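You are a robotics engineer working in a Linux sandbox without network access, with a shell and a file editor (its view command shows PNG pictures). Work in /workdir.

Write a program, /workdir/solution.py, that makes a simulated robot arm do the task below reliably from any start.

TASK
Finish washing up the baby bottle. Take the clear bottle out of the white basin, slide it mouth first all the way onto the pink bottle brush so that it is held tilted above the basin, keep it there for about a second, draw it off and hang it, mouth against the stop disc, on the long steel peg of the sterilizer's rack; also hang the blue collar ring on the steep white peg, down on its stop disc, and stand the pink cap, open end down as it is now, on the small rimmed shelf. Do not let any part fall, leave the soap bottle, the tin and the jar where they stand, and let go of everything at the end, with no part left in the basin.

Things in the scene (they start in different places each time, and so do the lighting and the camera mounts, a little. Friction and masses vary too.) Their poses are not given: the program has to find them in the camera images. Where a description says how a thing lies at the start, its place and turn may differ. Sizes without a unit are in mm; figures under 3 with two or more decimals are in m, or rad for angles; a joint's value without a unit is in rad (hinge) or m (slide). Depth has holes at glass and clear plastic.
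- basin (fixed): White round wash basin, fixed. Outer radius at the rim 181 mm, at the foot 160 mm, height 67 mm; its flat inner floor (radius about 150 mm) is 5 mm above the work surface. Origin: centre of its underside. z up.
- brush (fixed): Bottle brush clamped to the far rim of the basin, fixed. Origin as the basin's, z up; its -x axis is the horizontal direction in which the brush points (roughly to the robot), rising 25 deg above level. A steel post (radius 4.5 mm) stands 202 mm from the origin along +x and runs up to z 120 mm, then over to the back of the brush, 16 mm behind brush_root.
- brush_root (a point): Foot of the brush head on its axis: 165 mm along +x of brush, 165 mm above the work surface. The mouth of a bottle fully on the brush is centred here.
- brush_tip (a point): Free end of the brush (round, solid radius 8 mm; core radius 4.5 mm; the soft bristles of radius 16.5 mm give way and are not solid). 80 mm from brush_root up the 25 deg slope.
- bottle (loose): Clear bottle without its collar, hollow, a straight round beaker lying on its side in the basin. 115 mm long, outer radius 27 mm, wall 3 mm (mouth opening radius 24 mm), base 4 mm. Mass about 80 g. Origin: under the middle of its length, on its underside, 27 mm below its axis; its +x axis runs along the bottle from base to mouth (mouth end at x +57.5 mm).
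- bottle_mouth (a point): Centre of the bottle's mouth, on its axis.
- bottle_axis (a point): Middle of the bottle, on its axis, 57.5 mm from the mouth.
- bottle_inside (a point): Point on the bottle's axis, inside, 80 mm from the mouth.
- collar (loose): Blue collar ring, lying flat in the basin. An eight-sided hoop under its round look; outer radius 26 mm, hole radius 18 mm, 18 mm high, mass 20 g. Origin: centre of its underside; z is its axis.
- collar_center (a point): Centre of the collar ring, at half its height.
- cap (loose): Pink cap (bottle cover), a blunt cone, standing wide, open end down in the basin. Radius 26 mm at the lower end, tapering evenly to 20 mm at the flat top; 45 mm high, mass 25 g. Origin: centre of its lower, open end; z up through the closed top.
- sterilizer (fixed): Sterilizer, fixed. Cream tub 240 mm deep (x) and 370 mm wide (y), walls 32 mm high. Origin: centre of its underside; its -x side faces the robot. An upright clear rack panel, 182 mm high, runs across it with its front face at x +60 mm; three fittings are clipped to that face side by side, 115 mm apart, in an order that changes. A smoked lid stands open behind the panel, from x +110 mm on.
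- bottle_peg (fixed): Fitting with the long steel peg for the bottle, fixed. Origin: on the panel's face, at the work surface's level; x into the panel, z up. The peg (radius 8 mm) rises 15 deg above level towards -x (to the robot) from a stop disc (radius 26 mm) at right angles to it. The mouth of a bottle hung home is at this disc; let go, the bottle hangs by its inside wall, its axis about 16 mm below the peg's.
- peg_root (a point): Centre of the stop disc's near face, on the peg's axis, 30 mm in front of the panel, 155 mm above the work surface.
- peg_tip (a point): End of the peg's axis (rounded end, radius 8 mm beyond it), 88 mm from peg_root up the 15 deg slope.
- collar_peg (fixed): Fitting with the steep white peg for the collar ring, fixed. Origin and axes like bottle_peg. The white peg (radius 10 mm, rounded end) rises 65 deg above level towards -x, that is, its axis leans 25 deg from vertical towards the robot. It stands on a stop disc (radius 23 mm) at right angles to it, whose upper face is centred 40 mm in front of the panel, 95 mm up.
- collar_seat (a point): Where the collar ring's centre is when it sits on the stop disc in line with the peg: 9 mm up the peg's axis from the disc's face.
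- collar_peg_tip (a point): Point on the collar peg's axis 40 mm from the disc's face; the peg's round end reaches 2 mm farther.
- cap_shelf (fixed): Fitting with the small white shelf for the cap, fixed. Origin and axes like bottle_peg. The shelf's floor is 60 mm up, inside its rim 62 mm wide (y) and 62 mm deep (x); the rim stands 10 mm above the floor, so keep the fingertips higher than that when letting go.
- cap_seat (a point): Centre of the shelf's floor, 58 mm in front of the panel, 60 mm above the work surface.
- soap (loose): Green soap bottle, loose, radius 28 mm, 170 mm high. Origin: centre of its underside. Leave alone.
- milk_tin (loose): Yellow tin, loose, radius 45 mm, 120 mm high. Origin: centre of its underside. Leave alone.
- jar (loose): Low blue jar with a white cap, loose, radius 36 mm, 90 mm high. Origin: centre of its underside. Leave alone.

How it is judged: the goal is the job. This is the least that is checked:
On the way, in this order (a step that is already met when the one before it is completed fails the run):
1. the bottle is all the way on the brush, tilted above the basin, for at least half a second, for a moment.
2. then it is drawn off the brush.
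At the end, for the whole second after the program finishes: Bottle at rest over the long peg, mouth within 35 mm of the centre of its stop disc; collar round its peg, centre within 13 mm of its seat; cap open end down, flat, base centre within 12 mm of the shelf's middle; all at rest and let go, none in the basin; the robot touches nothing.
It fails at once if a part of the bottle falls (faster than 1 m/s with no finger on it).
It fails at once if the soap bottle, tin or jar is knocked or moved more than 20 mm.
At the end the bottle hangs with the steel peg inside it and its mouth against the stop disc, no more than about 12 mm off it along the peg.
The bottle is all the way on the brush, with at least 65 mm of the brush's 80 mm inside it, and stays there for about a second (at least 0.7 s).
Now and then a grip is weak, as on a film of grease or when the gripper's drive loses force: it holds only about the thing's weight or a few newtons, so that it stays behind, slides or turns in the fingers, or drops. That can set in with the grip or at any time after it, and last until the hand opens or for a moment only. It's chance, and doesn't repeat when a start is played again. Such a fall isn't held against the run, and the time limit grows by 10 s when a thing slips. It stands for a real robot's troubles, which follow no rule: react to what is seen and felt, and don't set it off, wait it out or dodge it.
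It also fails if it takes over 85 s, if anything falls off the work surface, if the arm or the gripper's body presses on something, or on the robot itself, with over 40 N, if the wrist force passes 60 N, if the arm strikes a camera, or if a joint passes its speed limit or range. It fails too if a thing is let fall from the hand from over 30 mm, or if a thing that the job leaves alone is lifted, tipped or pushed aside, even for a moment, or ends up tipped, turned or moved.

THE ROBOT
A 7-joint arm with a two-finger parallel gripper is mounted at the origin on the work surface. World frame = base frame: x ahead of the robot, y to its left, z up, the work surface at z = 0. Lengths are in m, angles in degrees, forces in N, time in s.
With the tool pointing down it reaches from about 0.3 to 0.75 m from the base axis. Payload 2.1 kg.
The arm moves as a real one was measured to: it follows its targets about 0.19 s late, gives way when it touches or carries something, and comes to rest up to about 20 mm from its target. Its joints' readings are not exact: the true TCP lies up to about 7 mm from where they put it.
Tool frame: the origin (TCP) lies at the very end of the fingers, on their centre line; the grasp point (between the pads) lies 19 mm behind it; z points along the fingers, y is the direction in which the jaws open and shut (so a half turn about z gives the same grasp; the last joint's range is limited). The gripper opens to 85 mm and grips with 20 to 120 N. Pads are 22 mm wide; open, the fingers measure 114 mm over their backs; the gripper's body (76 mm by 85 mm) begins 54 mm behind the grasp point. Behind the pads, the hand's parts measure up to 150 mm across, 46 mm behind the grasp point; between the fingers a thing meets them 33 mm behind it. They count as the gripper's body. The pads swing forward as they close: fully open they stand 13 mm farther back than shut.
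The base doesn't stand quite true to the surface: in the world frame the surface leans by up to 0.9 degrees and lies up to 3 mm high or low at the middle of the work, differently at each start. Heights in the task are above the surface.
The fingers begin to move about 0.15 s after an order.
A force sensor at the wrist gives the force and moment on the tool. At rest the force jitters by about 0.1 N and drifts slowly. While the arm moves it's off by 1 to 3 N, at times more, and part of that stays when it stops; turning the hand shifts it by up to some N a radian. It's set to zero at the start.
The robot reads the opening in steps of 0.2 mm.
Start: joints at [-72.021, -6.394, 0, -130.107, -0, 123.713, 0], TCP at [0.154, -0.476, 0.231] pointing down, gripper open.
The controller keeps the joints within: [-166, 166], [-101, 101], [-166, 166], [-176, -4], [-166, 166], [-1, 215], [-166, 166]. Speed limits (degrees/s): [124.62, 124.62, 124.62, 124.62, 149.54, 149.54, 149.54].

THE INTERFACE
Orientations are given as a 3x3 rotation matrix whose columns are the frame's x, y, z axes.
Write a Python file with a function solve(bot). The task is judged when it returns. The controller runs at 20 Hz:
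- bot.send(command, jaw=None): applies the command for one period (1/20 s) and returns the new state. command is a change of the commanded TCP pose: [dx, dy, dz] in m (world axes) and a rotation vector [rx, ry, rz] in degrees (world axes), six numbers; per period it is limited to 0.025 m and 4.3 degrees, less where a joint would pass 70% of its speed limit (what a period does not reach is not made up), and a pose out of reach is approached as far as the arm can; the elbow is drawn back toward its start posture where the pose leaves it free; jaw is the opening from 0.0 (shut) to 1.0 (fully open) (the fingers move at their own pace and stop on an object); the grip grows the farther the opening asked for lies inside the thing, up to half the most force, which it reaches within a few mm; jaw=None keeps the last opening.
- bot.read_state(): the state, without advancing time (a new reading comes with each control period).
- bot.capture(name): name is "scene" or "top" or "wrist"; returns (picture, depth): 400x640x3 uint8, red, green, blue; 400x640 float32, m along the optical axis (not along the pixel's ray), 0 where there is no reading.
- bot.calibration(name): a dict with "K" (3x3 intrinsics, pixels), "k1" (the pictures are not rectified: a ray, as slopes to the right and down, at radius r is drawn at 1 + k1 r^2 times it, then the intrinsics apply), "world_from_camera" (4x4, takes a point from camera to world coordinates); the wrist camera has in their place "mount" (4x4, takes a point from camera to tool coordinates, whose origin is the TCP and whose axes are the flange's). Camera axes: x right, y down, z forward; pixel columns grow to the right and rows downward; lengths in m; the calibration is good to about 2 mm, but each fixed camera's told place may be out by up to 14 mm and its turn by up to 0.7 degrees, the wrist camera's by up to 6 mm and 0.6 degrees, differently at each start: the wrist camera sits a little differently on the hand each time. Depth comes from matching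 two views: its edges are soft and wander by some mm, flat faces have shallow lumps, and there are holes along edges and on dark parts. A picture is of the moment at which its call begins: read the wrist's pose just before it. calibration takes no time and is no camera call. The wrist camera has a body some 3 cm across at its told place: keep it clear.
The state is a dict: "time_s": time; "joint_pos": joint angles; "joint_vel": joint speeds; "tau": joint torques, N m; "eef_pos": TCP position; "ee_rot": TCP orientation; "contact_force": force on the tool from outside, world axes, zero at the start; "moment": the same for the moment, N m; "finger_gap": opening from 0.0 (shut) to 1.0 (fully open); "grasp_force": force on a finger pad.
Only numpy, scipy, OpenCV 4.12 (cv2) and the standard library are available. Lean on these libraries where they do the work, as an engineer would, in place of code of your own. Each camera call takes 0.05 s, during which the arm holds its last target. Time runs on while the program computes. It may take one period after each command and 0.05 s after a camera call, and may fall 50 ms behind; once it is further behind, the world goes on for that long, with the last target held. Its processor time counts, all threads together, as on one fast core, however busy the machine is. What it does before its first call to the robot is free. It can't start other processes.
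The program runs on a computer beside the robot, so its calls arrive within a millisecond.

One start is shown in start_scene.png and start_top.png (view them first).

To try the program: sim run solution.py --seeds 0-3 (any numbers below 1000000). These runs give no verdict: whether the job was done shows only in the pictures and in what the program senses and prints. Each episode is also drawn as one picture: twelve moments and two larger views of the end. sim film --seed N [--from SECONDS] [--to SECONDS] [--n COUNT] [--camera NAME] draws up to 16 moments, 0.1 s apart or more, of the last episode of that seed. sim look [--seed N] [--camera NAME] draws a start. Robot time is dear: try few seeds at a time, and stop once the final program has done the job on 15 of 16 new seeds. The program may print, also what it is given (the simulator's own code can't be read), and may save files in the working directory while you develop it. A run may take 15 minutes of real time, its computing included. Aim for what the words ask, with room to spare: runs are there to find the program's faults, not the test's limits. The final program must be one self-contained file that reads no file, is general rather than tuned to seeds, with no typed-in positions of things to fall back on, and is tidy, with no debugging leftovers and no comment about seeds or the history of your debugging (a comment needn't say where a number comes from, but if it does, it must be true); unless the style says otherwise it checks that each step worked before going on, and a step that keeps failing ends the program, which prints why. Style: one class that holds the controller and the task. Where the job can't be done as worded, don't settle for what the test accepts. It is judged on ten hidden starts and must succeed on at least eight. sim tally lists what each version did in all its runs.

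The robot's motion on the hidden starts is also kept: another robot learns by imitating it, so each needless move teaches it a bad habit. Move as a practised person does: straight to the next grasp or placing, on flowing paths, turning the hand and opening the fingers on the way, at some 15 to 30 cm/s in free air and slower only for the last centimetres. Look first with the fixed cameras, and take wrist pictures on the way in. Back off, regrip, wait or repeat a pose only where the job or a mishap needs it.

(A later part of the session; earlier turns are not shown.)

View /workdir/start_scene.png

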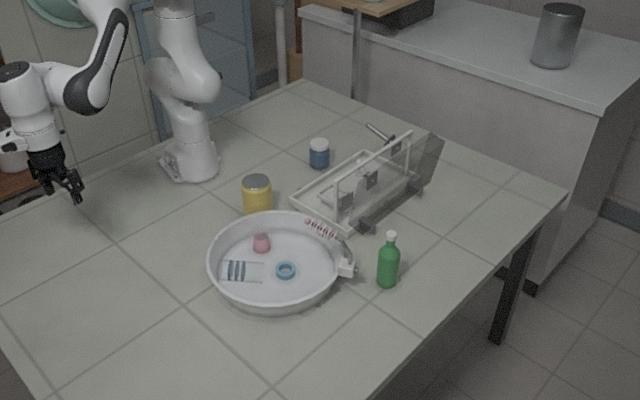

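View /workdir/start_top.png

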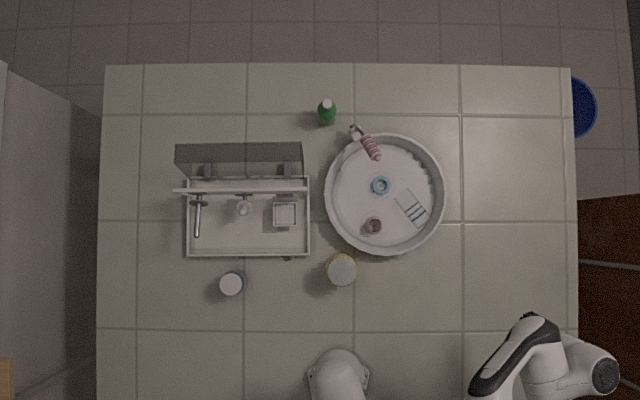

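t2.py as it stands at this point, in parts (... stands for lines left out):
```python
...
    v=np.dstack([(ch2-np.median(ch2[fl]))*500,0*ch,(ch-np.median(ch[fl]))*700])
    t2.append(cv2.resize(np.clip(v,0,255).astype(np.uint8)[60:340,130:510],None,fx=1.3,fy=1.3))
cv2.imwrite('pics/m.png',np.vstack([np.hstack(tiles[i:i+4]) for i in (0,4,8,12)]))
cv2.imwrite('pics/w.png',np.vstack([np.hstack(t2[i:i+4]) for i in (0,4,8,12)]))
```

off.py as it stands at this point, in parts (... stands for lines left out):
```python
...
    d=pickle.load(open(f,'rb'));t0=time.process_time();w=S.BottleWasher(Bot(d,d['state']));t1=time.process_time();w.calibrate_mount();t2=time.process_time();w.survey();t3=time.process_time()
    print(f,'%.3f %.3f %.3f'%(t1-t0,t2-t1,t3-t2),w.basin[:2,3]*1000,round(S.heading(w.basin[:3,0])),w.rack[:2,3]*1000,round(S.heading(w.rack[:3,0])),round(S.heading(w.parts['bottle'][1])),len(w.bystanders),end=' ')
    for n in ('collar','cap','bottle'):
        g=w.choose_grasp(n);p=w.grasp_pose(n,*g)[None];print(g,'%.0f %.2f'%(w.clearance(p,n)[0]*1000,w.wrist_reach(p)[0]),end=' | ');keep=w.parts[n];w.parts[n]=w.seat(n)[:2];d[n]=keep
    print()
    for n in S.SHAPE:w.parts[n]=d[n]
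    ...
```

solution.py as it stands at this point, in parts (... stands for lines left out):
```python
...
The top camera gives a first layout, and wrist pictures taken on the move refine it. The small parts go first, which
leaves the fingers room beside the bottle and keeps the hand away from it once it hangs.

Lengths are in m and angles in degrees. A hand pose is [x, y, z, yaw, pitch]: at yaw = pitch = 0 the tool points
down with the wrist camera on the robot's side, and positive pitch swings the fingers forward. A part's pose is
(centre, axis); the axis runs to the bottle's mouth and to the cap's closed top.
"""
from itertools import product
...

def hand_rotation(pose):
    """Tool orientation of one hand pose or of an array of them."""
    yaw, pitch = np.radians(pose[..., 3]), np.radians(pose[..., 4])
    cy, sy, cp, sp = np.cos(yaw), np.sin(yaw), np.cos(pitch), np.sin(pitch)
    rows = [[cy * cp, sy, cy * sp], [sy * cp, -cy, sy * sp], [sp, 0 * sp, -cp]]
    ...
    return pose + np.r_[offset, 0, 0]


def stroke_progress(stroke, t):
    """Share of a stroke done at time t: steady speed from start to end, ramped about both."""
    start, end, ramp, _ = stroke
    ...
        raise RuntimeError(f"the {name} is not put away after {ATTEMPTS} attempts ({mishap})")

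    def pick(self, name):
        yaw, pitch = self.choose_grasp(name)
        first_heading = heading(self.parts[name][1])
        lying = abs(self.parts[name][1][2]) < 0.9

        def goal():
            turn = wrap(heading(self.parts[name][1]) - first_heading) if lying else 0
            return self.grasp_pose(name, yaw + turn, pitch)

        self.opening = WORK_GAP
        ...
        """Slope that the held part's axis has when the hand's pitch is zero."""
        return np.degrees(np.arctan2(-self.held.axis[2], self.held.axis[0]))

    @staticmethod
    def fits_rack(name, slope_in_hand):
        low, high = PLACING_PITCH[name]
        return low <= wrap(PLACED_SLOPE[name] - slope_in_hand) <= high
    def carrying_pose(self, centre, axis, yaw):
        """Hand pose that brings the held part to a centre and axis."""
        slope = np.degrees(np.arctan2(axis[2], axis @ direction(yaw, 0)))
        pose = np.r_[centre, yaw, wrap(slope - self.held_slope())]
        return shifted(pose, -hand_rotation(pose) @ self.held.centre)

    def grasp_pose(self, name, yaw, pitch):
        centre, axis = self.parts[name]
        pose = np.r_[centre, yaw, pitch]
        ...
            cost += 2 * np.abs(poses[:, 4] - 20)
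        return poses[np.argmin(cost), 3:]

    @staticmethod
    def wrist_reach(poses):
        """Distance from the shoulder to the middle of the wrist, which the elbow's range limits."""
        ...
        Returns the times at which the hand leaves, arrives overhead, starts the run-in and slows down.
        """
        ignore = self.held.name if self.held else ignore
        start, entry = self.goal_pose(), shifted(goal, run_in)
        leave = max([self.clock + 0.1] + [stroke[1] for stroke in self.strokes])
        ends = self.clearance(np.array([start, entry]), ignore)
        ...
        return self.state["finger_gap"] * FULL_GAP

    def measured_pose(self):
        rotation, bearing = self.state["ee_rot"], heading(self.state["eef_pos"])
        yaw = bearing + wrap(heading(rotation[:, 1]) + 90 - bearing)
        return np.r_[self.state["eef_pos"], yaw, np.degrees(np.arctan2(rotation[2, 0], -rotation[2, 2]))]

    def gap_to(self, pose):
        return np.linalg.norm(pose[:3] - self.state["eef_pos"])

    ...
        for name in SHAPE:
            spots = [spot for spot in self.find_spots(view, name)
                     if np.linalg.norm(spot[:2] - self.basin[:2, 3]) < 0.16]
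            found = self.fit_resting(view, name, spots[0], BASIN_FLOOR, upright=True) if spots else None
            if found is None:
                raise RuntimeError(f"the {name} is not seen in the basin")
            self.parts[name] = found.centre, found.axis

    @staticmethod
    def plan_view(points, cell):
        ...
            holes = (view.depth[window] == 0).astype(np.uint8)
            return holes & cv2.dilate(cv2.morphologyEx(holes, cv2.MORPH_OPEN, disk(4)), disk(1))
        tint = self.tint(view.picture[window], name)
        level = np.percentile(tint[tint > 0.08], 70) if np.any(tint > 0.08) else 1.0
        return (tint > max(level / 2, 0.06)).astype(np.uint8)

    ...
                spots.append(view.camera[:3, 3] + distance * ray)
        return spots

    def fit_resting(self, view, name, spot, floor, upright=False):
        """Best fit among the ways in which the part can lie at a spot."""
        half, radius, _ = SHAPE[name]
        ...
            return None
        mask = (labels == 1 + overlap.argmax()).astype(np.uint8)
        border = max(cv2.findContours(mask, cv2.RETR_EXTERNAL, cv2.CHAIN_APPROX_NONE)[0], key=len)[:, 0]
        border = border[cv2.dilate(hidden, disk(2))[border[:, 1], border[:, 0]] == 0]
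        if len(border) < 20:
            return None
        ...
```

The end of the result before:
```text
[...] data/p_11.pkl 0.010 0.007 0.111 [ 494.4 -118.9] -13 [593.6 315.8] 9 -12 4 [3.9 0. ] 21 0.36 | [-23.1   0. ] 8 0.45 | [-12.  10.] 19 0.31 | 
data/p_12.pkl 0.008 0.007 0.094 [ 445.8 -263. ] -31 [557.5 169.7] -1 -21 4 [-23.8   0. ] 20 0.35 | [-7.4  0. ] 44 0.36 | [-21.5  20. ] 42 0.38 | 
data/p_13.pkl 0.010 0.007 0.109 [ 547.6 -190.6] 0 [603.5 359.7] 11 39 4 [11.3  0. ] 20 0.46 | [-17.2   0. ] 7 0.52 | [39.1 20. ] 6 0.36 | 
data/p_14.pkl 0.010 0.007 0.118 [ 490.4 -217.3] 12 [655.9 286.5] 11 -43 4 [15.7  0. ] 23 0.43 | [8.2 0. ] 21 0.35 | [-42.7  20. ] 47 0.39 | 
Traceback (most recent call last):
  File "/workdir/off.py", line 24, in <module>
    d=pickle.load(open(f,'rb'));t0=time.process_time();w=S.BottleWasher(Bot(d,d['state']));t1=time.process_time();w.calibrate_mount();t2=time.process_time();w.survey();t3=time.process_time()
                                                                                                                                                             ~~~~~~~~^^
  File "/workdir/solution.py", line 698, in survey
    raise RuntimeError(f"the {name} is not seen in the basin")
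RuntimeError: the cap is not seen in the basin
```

```bash
cd /workdir; cat > t7.py <<'E'
from off import *
T=[]
for f in sorted(glob.glob('data/p_*')):
    d=pickle.load(open(f,'rb'));w=S.BottleWasher(Bot(d,d['state']))
    try:w.survey()
    except RuntimeError as e:print(e)
    v=w.look('top');sp=[s for s in w.find_spots(v,'cap') if np.linalg.norm(s[:2]-w.basin[:2,3])<.16]
    r=w.fit_resting(v,'cap',sp[0],.005) if sp else None
    print(f,len(sp),r and round(r.misfit,2),[(b[0][:2].round(2).tolist(),round(b[1],2),round(b[2],3)) for b in w.bystanders])
    if sp:
      u,vv=w.project(v.lens,v.camera,sp[0][None])[0].astype(int);sl=np.s_[vv-22:vv+22,u-22:u+22];t=w.tint(v.picture[sl],'cap')
      T.append(cv2.resize(np.vstack([v.picture[sl][...,::-1],cv2.applyColorMap(np.clip(t*1000,0,255).astype(np.uint8),cv2.COLORMAP_TURBO),np.dstack([w.part_mask(v,'cap',sl)*255]*3)]),None,fx=2.7,fy=2.7,interpolation=0))
cv2.imwrite('pics/m.png',np.hstack(T))
E
python3 t7.py
```

View /workdir/pics/m.png

```text
data/p_00.pkl 1 0.54 [([0.35, 0.09], np.float64(0.13), 0.052), ([0.33, 0.29], np.float64(0.1), 0.041), ([0.63, -0.29], np.float64(0.13), 0.026), ([0.79, -0.0], np.float64(0.17), 0.036)]
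data/p_01.pkl 1 0.68 [([0.32, 0.11], np.float64(0.13), 0.053), ([0.3, 0.28], np.float64(0.1), 0.04), ([0.71, -0.0], np.float64(0.13), 0.024), ([0.78, 0.03], np.float64(0.17), 0.037)]
data/p_02.pkl 1 0.86 [([0.29, 0.25], np.float64(0.1), 0.04), ([0.38, 0.09], np.float64(0.13), 0.051), ([0.69, -0.28], np.float64(0.13), 0.029), ([0.79, -0.04], np.float64(0.17), 0.035)]
data/p_03.pkl 1 0.85 [([0.34, 0.1], np.float64(0.13), 0.052), ([0.33, 0.24], np.float64(0.1), 0.042), ([0.71, -0.07], np.float64(0.13), 0.024), ([0.77, -0.01], np.float64(0.17), 0.036)]
data/p_04.pkl 1 1.46 [([0.28, 0.28], np.float64(0.1), 0.038), ([0.33, 0.09], np.float64(0.13), 0.055), ([0.72, -0.09], np.float64(0.13), 0.026), ([0.75, -0.01], np.float64(0.17), 0.037)]
data/p_05.pkl 1 0.85 [([0.32, 0.08], np.float64(0.13), 0.054), ([0.32, 0.32], np.float64(0.1), 0.04), ([0.71, -0.1], np.float64(0.13), 0.027), ([0.75, 0.0], np.float64(0.17), 0.036)]
data/p_06.pkl 1 1.72 [([0.29, 0.26], np.float64(0.1), 0.039), ([0.32, 0.13], np.float64(0.13), 0.056), ([0.7, -0.21], np.float64(0.14), 0.025), ([0.83, -0.01], np.float64(0.17), 0.039)]
data/p_07.pkl 1 0.67 [([0.37, 0.08], np.float64(0.13), 0.053), ([0.36, 0.3], np.float64(0.1), 0.043), ([0.64, -0.32], np.float64(0.13), 0.026), ([0.75, -0.07], np.float64(0.17), 0.039)]
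data/p_08.pkl 1 1.54 [([0.28, 0.3], np.float64(0.1), 0.041), ([0.31, 0.11], np.float64(0.13), 0.051), ([0.67, -0.23], np.float64(0.12), 0.024), ([0.76, 0.0], np.float64(0.17), 0.036)]
data/p_09.pkl 1 0.69 [([0.33, 0.11], np.float64(0.13), 0.055), ([0.32, 0.26], np.float64(0.1), 0.044), ([0.72, -0.13], np.float64(0.12), 0.024), ([0.76, -0.02], np.float64(0.17), 0.043)]
data/p_10.pkl 1 0.84 [([0.31, 0.31], np.float64(0.1), 0.042), ([0.32, 0.13], np.float64(0.13), 0.055), ([0.73, -0.18], np.float64(0.12), 0.027), ([0.76, -0.02], np.float64(0.17), 0.036)]
data/p_11.pkl 1 0.65 [([0.24, 0.26], np.float64(0.1), 0.044), ([0.35, 0.13], np.float64(0.13), 0.054), ([0.69, -0.18], np.float64(0.13), 0.023), ([0.78, -0.06], np.float64(0.17), 0.037)]
data/p_12.pkl 1 0.82 [([0.28, 0.16], np.float64(0.13), 0.054), ([0.29, 0.34], np.float64(0.09), 0.041), ([0.63, -0.36], np.float64(0.12), 0.029), ([0.79, -0.04], np.float64(0.17), 0.036)]
data/p_13.pkl 1 0.93 [([0.36, 0.07], np.float64(0.13), 0.054), ([0.35, 0.29], np.float64(0.1), 0.041), ([0.75, -0.21], np.float64(0.13), 0.029), ([0.81, 0.02], np.float64(0.17), 0.037)]
data/p_14.pkl 1 0.89 [([0.29, 0.29], np.float64(0.1), 0.041), ([0.36, 0.14], np.float64(0.13), 0.055), ([0.69, -0.17], np.float64(0.12), 0.023), ([0.79, -0.01], np.float64(0.17), 0.036)]
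the cap is not seen in the basin
data/p_15.pkl 1 None [([0.32, 0.28], np.float64(0.1), 0.041), ([0.37, 0.1], np.float64(0.13), 0.054), ([0.71, -0.12], np.float64(0.13), 0.027), ([0.78, -0.05], np.float64(0.17), 0.038)]
```

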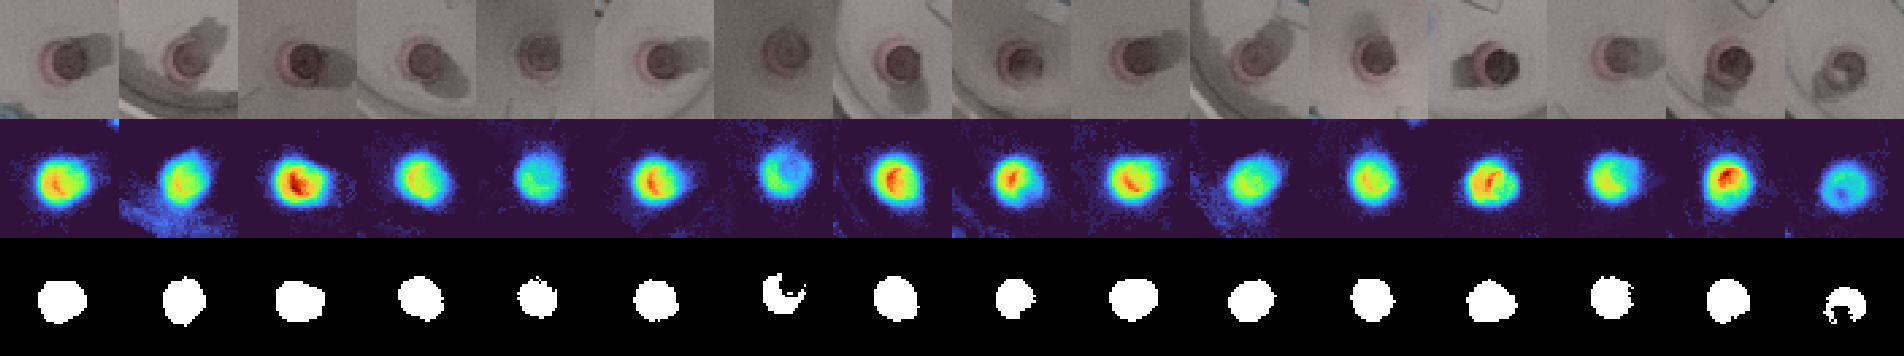

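```bash
cd /workdir; python3 - <<'E'
import re
s=open('solution.py').read()
def rep(a,b,n=1):
    global s
    assert s.count(a)>=1,a
    s=s.replace(a,b)
def between(a,b,new):
    global s
    i=s.index(a);j=s.index(b,i);s=s[:i]+new+s[j:]
rep('''A hand pose is [x, y, z, yaw, pitch]: at yaw = pitch = 0 the tool points
down with the wrist camera on the robot's side, and positive pitch swings the fingers forward. A part's pose is
(centre, axis); the axis runs to the bottle's mouth and to the cap's closed top.''','''A hand pose is [x, y, z, yaw, pitch, roll]: with all angles zero the tool
points down with the wrist camera on the robot's side, and positive pitch swings the fingers forward. A part's pose
is (centre, axis); the axis runs to the bottle's mouth and to the cap's closed top.''')
between('    yaw, pitch = np.radians(pose[..., 3])','def stroke_progress','''    angles = pose[..., [3, 5, 4]] * [1, 1, -1]
    return Rotation.from_euler("ZXY", angles, degrees=True).as_matrix() * [1, -1, -1]


def translation(offset):
    return np.r_[offset, 0, 0, 0]


''')
rep('shifted(pose, -hand_rotation(pose) @ self.held.centre)','pose - translation(hand_rotation(pose) @ self.held.centre)')
rep('np.r_[centre, yaw, wrap(slope - self.held_slope())]','np.r_[centre, yaw, wrap(slope - self.held_slope()), 0]')
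rep('shifted(goal, run_in)','goal + translation(run_in)')
s=re.sub(r'np\.r_\[([^\[\]]*(?:\[2\][^\[\]]*)?), 0, 0\]',r'translation(\1)',s)
s=s.replace('return translation(offset, 0)','return np.r_[offset, 0, 0, 0]')
between('    def grasp_pose','    @staticmethod\n    def wrist_reach','''    def grasp_pose(self, name, angles):
        centre, axis = self.parts[name]
        if name == "bottle":
            centre, beyond = centre + BOTTLE_BALANCE * axis, 0.012
        elif abs(axis[2]) < 0.9:
            beyond = 0.008
        else:
            beyond = 0.005
        pose = np.r_[centre, angles]
        return pose + translation((beyond + TIP_SETBACK) * hand_rotation(pose)[:, 2])

    def choose_grasp(self, name):
        """Hand angles that leave it room, suit the way on, and need little turning."""
        centre, axis = self.parts[name]
        bearing, now = heading(centre), self.goal_pose()[3]
        onward = heading((self.basin if name == "bottle" else self.rack)[:3, 0])
        if name == "bottle":
            options = product([bearing + wrap(heading(axis) - bearing)], (5, 10, 15, 20), (0, -10, 10))
        else:
            options = product(bearing + np.arange(-120, 121, 10), (0, 10) if name == "cap" else (0,), (0,))
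        poses = np.array([self.grasp_pose(name, angles) for angles in options])
        above = poses - np.pad(0.05 * hand_rotation(poses)[:, :, 2], ((0, 0), (0, 3)))
        room = np.minimum(self.clearance(poses, name), self.clearance(above, name))
        yaw, pitch, roll = poses[:, 3:].T
        cost = -8000 * np.minimum(room, 0.020) + np.abs(yaw - now) + 1.3 * np.abs(yaw - onward) + 2 * np.abs(roll)
        cost += 8000 * np.maximum(0.26 - self.wrist_reach(poses), 0) + 2 * np.abs(pitch - 20 * (name == "bottle"))
        return poses[np.argmin(cost), 3:]

''')
rep('yaw, pitch = self.choose_grasp(name)','angles = self.choose_grasp(name)')
rep('self.grasp_pose(name, yaw + turn, pitch)','self.grasp_pose(name, angles + [turn, 0, 0])')
between('        rotation, bearing = self.state["ee_rot"]','    def gap_to','''        yaw, roll, tilt = Rotation.from_matrix(self.state["ee_rot"] * [1, -1, -1]).as_euler("ZXY", degrees=True)
        bearing = heading(self.state["eef_pos"])
        return np.r_[self.state["eef_pos"], bearing + wrap(yaw - bearing), -tilt, roll]

''')
between('        level = np.percentile(tint[tint','    def fit_resting','''        level = np.percentile(tint[tint > 0.04], 75) if np.any(tint > 0.04) else 1.0
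        return (tint > max(level / 2, 0.035)).astype(np.uint8)

    def find_spots(self, view, name):
        """Places, the likeliest first, where something that looks like the part lies low on the table."""
        width = round(0.045 * view.lens["K"][0, 0] / view.camera[2, 3])
        if name == "bottle":
            score = cv2.blur(self.part_mask(view, name, np.s_[:, :]).astype(np.float32), (3 * width,) * 2) - 0.12
        else:
            high = (self.cloud(view, np.s_[:, :])[..., 2] > 0.075) & (view.depth > 0)
            tint = self.tint(view.picture, name)
            tint = (tint - cv2.blur(tint, (4 * width,) * 2)) * (1 - cv2.dilate(high.astype(np.uint8), disk(3)))
            score = cv2.blur(tint, (width, width)) - 0.02
        score = cv2.blur(score, (width, width) if name == "bottle" else (3, 3))
        peaks = np.argwhere((score > 0) & (score == cv2.dilate(score, np.ones((2 * width + 1,) * 2, np.uint8))))
        peaks = peaks[np.argsort(-score[tuple(peaks.T)])]
        rays = view.lens["rays"][tuple(peaks.T)] @ view.camera[:3, :3].T
        return [view.camera[:3, 3] + ray * (0.025 - view.camera[2, 3]) / ray[2] for ray in rays if ray[2] < -0.2]

''')
rep('''            found = self.fit_resting(view, name, spots[0], BASIN_FLOOR, upright=True) if spots else None
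            if found is None:
                raise RuntimeError(f"the {name} is not seen in the basin")
            self.parts[name] = found.centre, found.axis
''','''            if not spots:
                raise RuntimeError(f"the {name} is not seen in the basin")
            self.parts[name] = np.r_[spots[0][:2], BASIN_FLOOR + SHAPE[name][0]], Z
        found = self.fit_resting(view, "bottle", self.parts["bottle"][0], BASIN_FLOOR)
        if found is None:
            raise RuntimeError("the bottle's outline is not clear")
        self.parts["bottle"] = found.centre, found.axis
''')
rep('''        border = border[cv2.dilate(hidden''','''        hull = border[cv2.convexHull(border, returnPoints=False)[:, 0]]
        border = border[self.outside(hull, border) > -2]
        border = border[cv2.dilate(hidden''')
open('solution.py','w').write(s)
E
grep -n "translation(" solution.py; sed -i 's/w.grasp_pose(n,\*g)/w.grasp_pose(n,g)/' off.py; export OMP_NUM_THREADS=1 OPENBLAS_NUM_THREADS=1; python3 off.py
cat > t8.py <<'E'
from off import *
T=[]
for f in sorted(glob.glob('data/q_*')):
    d=pickle.load(open(f,'rb'));b=Bot(d,pickle.load(open(f.replace('q_','p_'),'rb'))['state']);w=S.BottleWasher(b);w.calibrate_mount();w.survey()
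    print(f,'top',w.basin[:3,3]*1000,w.rack[:3,3]*1000,[w.parts[n][0]*1000 for n in w.parts])
    for i,(s,p) in enumerate(d['pics']):
        b.s=s;b.pic['wrist']=p;t0=time.process_time();v=w.look();t1=time.process_time()
        if i<7:
            if i<2:w.update_basin(v);print('basin',S.to_world(w.basin,S.BRUSH_ROOT)*1000,w.basin[:3,3]*1000,'%.3f'%(time.process_time()-t1))
            t1=time.process_time();r=[w.update_part(v,n) for n in w.parts]
            print(i,[(w.parts[n][0]*1000) if k else None for n,k in zip(w.parts,r)],'%.1f'%S.heading(w.parts['bottle'][1]),'%.3f'%(time.process_time()-t1))
        else:
            o=[]
            for n in S.SHAPE:w.update_rack(v,n);o.append(w.seat(n)[0]*1000)
            print(i,o,'%.1f %.3f %.3f'%(S.heading(w.rack[:3,0]),t1-t0,(time.process_time()-t1)/3))
        if i in (0,3,7,10):T.append(draw(w,v))
cv2.imwrite('pics/w.png',np.hstack([np.vstack(T[i:i+4]) for i in (0,4,8)]))
E
python3 t8.py
```

View /workdir/pics/m.png

View /workdir/pics/w.png

```text
101:def translation(offset):
387:        return pose - translation(hand_rotation(pose) @ self.held.centre)
398:        return pose + translation((beyond + TIP_SETBACK) * hand_rotation(pose)[:, 2])
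464:        start, entry = self.goal_pose(), goal + translation(run_in)
484:            (times.approach, times.slow, 0.4, translation(-run_in * (1 - slow_length / length))),
485:            (times.slow, times.slow + slow_length / TOUCH_SPEED, 0.2, translation(-run_in * slow_length / length))]
492:        up = translation(swing + (height - start[2]) * Z)
493:        down = translation((end[2] - height) * Z - swing)
530:        self.strokes.append((begin, end, 0.3, translation(offset)))
data/p_00.pkl 0.020 0.008 0.102 [ 433.2 -232.8] -17 [590.2 301.5] 9 -80 4 [17.3  0.   0. ] 20 0.33 | [-16.6  10.    0. ] 20 0.39 | [-80.1  20.    0. ] 21 0.30 | 
data/p_01.pkl 0.017 0.007 0.088 [ 537.1 -107.1] 31 [558.7 288.9] 12 37 4 [-82.   0.   0.] 21 0.46 | [8.7 0.  0. ] 26 0.35 | [36.9 20.   0. ] 47 0.43 | 
data/p_02.pkl 0.008 0.006 0.088 [ 491.1 -222.7] -17 [647.8 223.3] 4 -57 4 [7.9 0.  0. ] 22 0.41 | [-33.4   0.    0. ] 21 0.47 | [-56.9  20.    0. ] 28 0.31 | 
data/p_03.pkl 0.007 0.007 0.092 [ 511.5 -131.5] 19 [602.8 295.4] 15 22 4 [15.4  0.   0. ] 21 0.42 | [7.4 0.  0. ] 27 0.34 | [21.8 20.   0. ] 47 0.40 | 
data/p_04.pkl 0.007 0.006 0.102 [ 513.9 -125.3] 12 [527.8 365.3] 10 -12 4 [6.3 0.  0. ] 19 0.42 | [ 8.6 10.   0. ] 20 0.42 | [-12.3  20.    0. ] 29 0.28 | 
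data/p_05.pkl 0.010 0.006 0.082 [ 503.4 -102.6] -1 [578.1 326.8] 9 -31 4 [-64.6   0.    0. ] 20 0.34 | [9.3 0.  0. ] 32 0.37 | [-31.  20.   0.] 47 0.37 | 
data/p_06.pkl 0.008 0.007 0.089 [ 492.1 -221.1] 2 [559.2 228.6] 12 46 4 [15.4  0.   0. ] 21 0.42 | [ 7.2 10.   0. ] 22 0.44 | [46.3 20.  10. ] 6 0.37 | 
data/p_07.pkl 0.008 0.007 0.088 [ 437.  -274.6] -14 [649.2 164.1] -2 -41 4 [-0.8  0.   0. ] 31 0.39 | [-17.4   0.    0. ] 24 0.34 | [-41.1  20.    0. ] 47 0.38 | 
data/p_08.pkl 0.013 0.006 0.089 [ 456.9 -255.8] 9 [592.3 225.4] -5 -24 4 [0.3 0.  0. ] 20 0.42 | [-8.  0.  0.] 32 0.34 | [-24.4  20.    0. ] 47 0.37 | 
data/p_09.pkl 0.007 0.006 0.083 [ 522.1 -182.6] 13 [589.7 344.7] 15 -44 4 [-26.7   0.    0. ] 21 0.36 | [-7.7  0.   0. ] 21 0.48 | [-43.7  20.  -10. ] 20 0.37 | 
data/p_10.pkl 0.011 0.006 0.088 [ 520.5 -164.1] -3 [563.4 325.2] 7 -26 4 [4.3 0.  0. ] 29 0.40 | [-20.6   0.    0. ] 24 0.38 | [-25.6  20.    0. ] 47 0.40 | 
data/p_11.pkl 0.008 0.005 0.084 [ 494.4 -118.9] -13 [593.6 315.8] 9 -12 4 [-5.9  0.   0. ] 22 0.36 | [-13.  10.   0.] 21 0.41 | [-12.  20. -10.] 24 0.28 | 
data/p_12.pkl 0.006 0.007 0.079 [ 445.8 -263. ] -31 [557.5 169.7] -1 -21 4 [-43.7   0.    0. ] 23 0.35 | [-6.8  0.   0. ] 48 0.36 | [-21.5  20.    0. ] 42 0.38 | 
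data/p_13.pkl 0.009 0.006 0.097 [ 547.6 -190.6] 0 [603.5 359.7] 11 39 4 [11.4  0.   0. ] 21 0.46 | [-7.2 10.   0. ] 22 0.48 | [39.1 20.  10. ] 14 0.40 | 
data/p_14.pkl 0.009 0.007 0.094 [ 490.4 -217.3] 12 [655.9 286.5] 11 -43 4 [5.9 0.  0. ] 19 0.43 | [-1.4  0.   0. ] 24 0.35 | [-42.7  20.    0. ] 47 0.39 | 
data/p_15.pkl 0.010 0.007 0.080 [ 501.4 -112.4] 2 [635.2 314. ] 12 44 4 [7.3 0.  0. ] 19 0.38 | [-5.2  0.   0. ] 20 0.35 | [43.8 20.   0. ] 22 0.41 | 
data/q_00.pkl top [ 433.9 -236.2    0. ] [589.6 302.    0. ] [array([ 386.8, -161.5,   14. ]), array([ 461.7, -230.8,   27.5]), array([ 352.9, -272.9,   32. ])]
basin [ 590.3 -287.2  165. ] [ 430.6 -244.5    0.3] 0.015
0 [array([ 382.5, -174.3,   13.6]), array([ 459.2, -245. ,   27.6]), array([ 349.6, -284.2,   33.3])] -79.1 0.033
basin [ 591.4 -287.2  168.1] [ 432.4 -245.4    2.5] 0.008
1 [array([ 384.3, -175.9,   15.5]), array([ 460.7, -246.4,   29.8]), array([ 351.9, -284.8,   35.2])] -78.9 0.029
2 [array([ 386. , -173.6,   16.1]), array([ 462.6, -243.7,   30.5]), array([ 353.8, -282.6,   35.6])] -79.0 0.035
3 [array([ 387. , -172. ,   16.4]), array([ 463.9, -242.3,   30.7]), array([ 355. , -281.3,   35.6])] -78.9 0.034
4 [array([ 386.3, -170. ,   16.4]), array([ 464.4, -238.3,   29.8]), array([ 354.8, -279. ,   35.1])] -78.9 0.034
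5 [array([ 388.8, -171.6,   16.4]), array([ 465.8, -242.1,   30.9]), array([ 356.7, -281.5,   34.7])] -79.1 0.034
6 [array([ 387.5, -170.4,   16.2]), array([ 463.7, -240.5,   30.6]), array([ 355.6, -280. ,   35.2])] -78.8 0.032
7 [array([519. , 401.5, 103.1]), array([545. , 172.7,  86.4]), array([495.4, 281.8, 160.6])] 9.4 0.003 0.013
8 [array([521. , 401.9, 105.8]), array([547. , 172.4,  88.6]), array([496.2, 282.3, 162.6])] 9.5 0.003 0.014
9 [array([520.8, 403.4, 109.1]), array([547.9, 174.4,  91.9]), array([496.9, 283.3, 166. ])] 9.4 0.002 0.014
10 [array([521.4, 406.9, 109.4]), array([547.5, 177.8,  91.2]), array([497.1, 285.8, 165.6])] 9.3 0.002 0.013
data/q_01.pkl top [ 536.7 -107.6    0. ] [558.6 289.6   0. ] [array([ 502.7, -203.2,   14. ]), array([432.5, -86.7,  27.5]), array([ 564. , -100.3,   32. ])]
basin [684.  -57.3 166.4] [ 537.5 -136.9    3.1] 0.013
0 [array([ 510.5, -229. ,   15.3]), array([ 443. , -114.3,   27.8]), array([ 570.4, -124.7,   30.5])] 36.3 0.031
basin [691.4 -53.6 163.4] [ 544.6 -134.5    1.1] 0.009
1 [array([ 512.4, -230.3,   17. ]), array([ 444.4, -115.7,   29.3]), array([ 571.9, -126.4,   32.4])] 36.7 0.028
2 [array([ 513.1, -228. ,   16.8]), array([ 445.5, -113.8,   29. ]), array([ 572.5, -123.9,   32.4])] 37.0 0.032
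3 [array([ 513.4, -226.8,   16.5]), array([ 445.6, -112.7,   28.9]), array([ 573. , -122.4,   32.3])] 36.6 0.032
4 [array([ 513.5, -225.3,   16.4]), array([ 447. , -111. ,   29.2]), array([ 573.4, -120.9,   32. ])] 36.8 0.031
5 [array([ 514.6, -226.9,   16.4]), array([ 447. , -113. ,   29.3]), array([ 574.3, -122.9,   32.8])] 36.9 0.033
6 [array([ 513.6, -225.4,   16.4]), array([ 445.8, -111.5,   29. ]), array([ 573.6, -120.9,   32.4])] 36.6 0.033
7 [array([545. , 145.2, 103.2]), array([510.4, 254.6,  81.9]), array([457.2, 362.8, 156.4])] 11.9 0.002 0.016
8 [array([546.8, 146. , 105.1]), array([511.5, 255.3,  84.2]), array([458.4, 363.3, 158.6])] 11.6 0.002 0.013
9 [array([548.5, 147.1, 107.6]), array([513.1, 256.7,  86.5]), array([458.7, 364.2, 161. ])] 11.8 0.002 0.012
10 [array([548.8, 149.9, 106.5]), array([512.4, 260. ,  86. ]), array([459.1, 366.3, 161.1])] 11.9 0.003 0.012
data/q_02.pkl top [ 491.3 -222.8    0. ] [647.5 224.8   0. ] [array([ 416.4, -261.5,   14. ]), array([ 510.9, -220.8,   27.5]), array([ 435.8, -143.3,   32. ])]
basin [ 640.6 -273.8  164.1] [ 481.1 -231.8   -0.9] 0.010
0 [array([ 406.4, -273.7,   12.7]), array([ 504.5, -234.4,   26.3]), array([ 425.5, -152.4,   31. ])] -57.3 0.029
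basin [ 640.8 -274.9  165.4] [ 481.9 -231.8    0.1] 0.006
1 [array([ 406. , -274.6,   13.8]), array([ 505.5, -234.8,   27.4]), array([ 426.1, -152.7,   32. ])] -57.7 0.026
2 [array([ 406.9, -273.6,   13.1]), array([ 506.3, -234. ,   26.8]), array([ 426.9, -152. ,   31.3])] -57.4 0.029
3 [array([ 408.2, -272.8,   12.6]), array([ 507.4, -233.1,   26.3]), array([ 427.3, -151.4,   31.1])] -57.2 0.029
4 [array([ 409.4, -271.6,   12.6]), array([ 508.6, -231.2,   26.8]), array([ 428.8, -148.8,   30.7])] -56.8 0.031
5 [array([ 408.7, -274. ,   12.7]), array([ 508.3, -234.7,   26. ]), array([ 427.4, -152.7,   30.7])] -56.9 0.030
6 [array([ 408.8, -272.1,   12.3]), array([ 508.3, -231.5,   26.1]), array([ 427.7, -150.7,   30.8])] -57.3 0.032
7 [array([586.6, 325.8, 105.2]), array([580.4, 210. ,  85.3]), array([555.7,  93.9, 160.5])] 3.1 0.003 0.010
8 [array([586.6, 326.1, 105.9]), array([581. , 210.6,  86.2]), array([555.9,  94.2, 161.2])] 3.1 0.002 0.011
9 [array([586.5, 327.7, 107.8]), array([581.6, 211.9,  87.8]), array([556.1,  95.9, 162.5])] 3.1 0.002 0.014
10 [array([586.6, 330.9, 108.4]), array([581.3, 215.7,  87.4]), array([556.9,  98.8, 161.3])] 3.4 0.002 0.012
```

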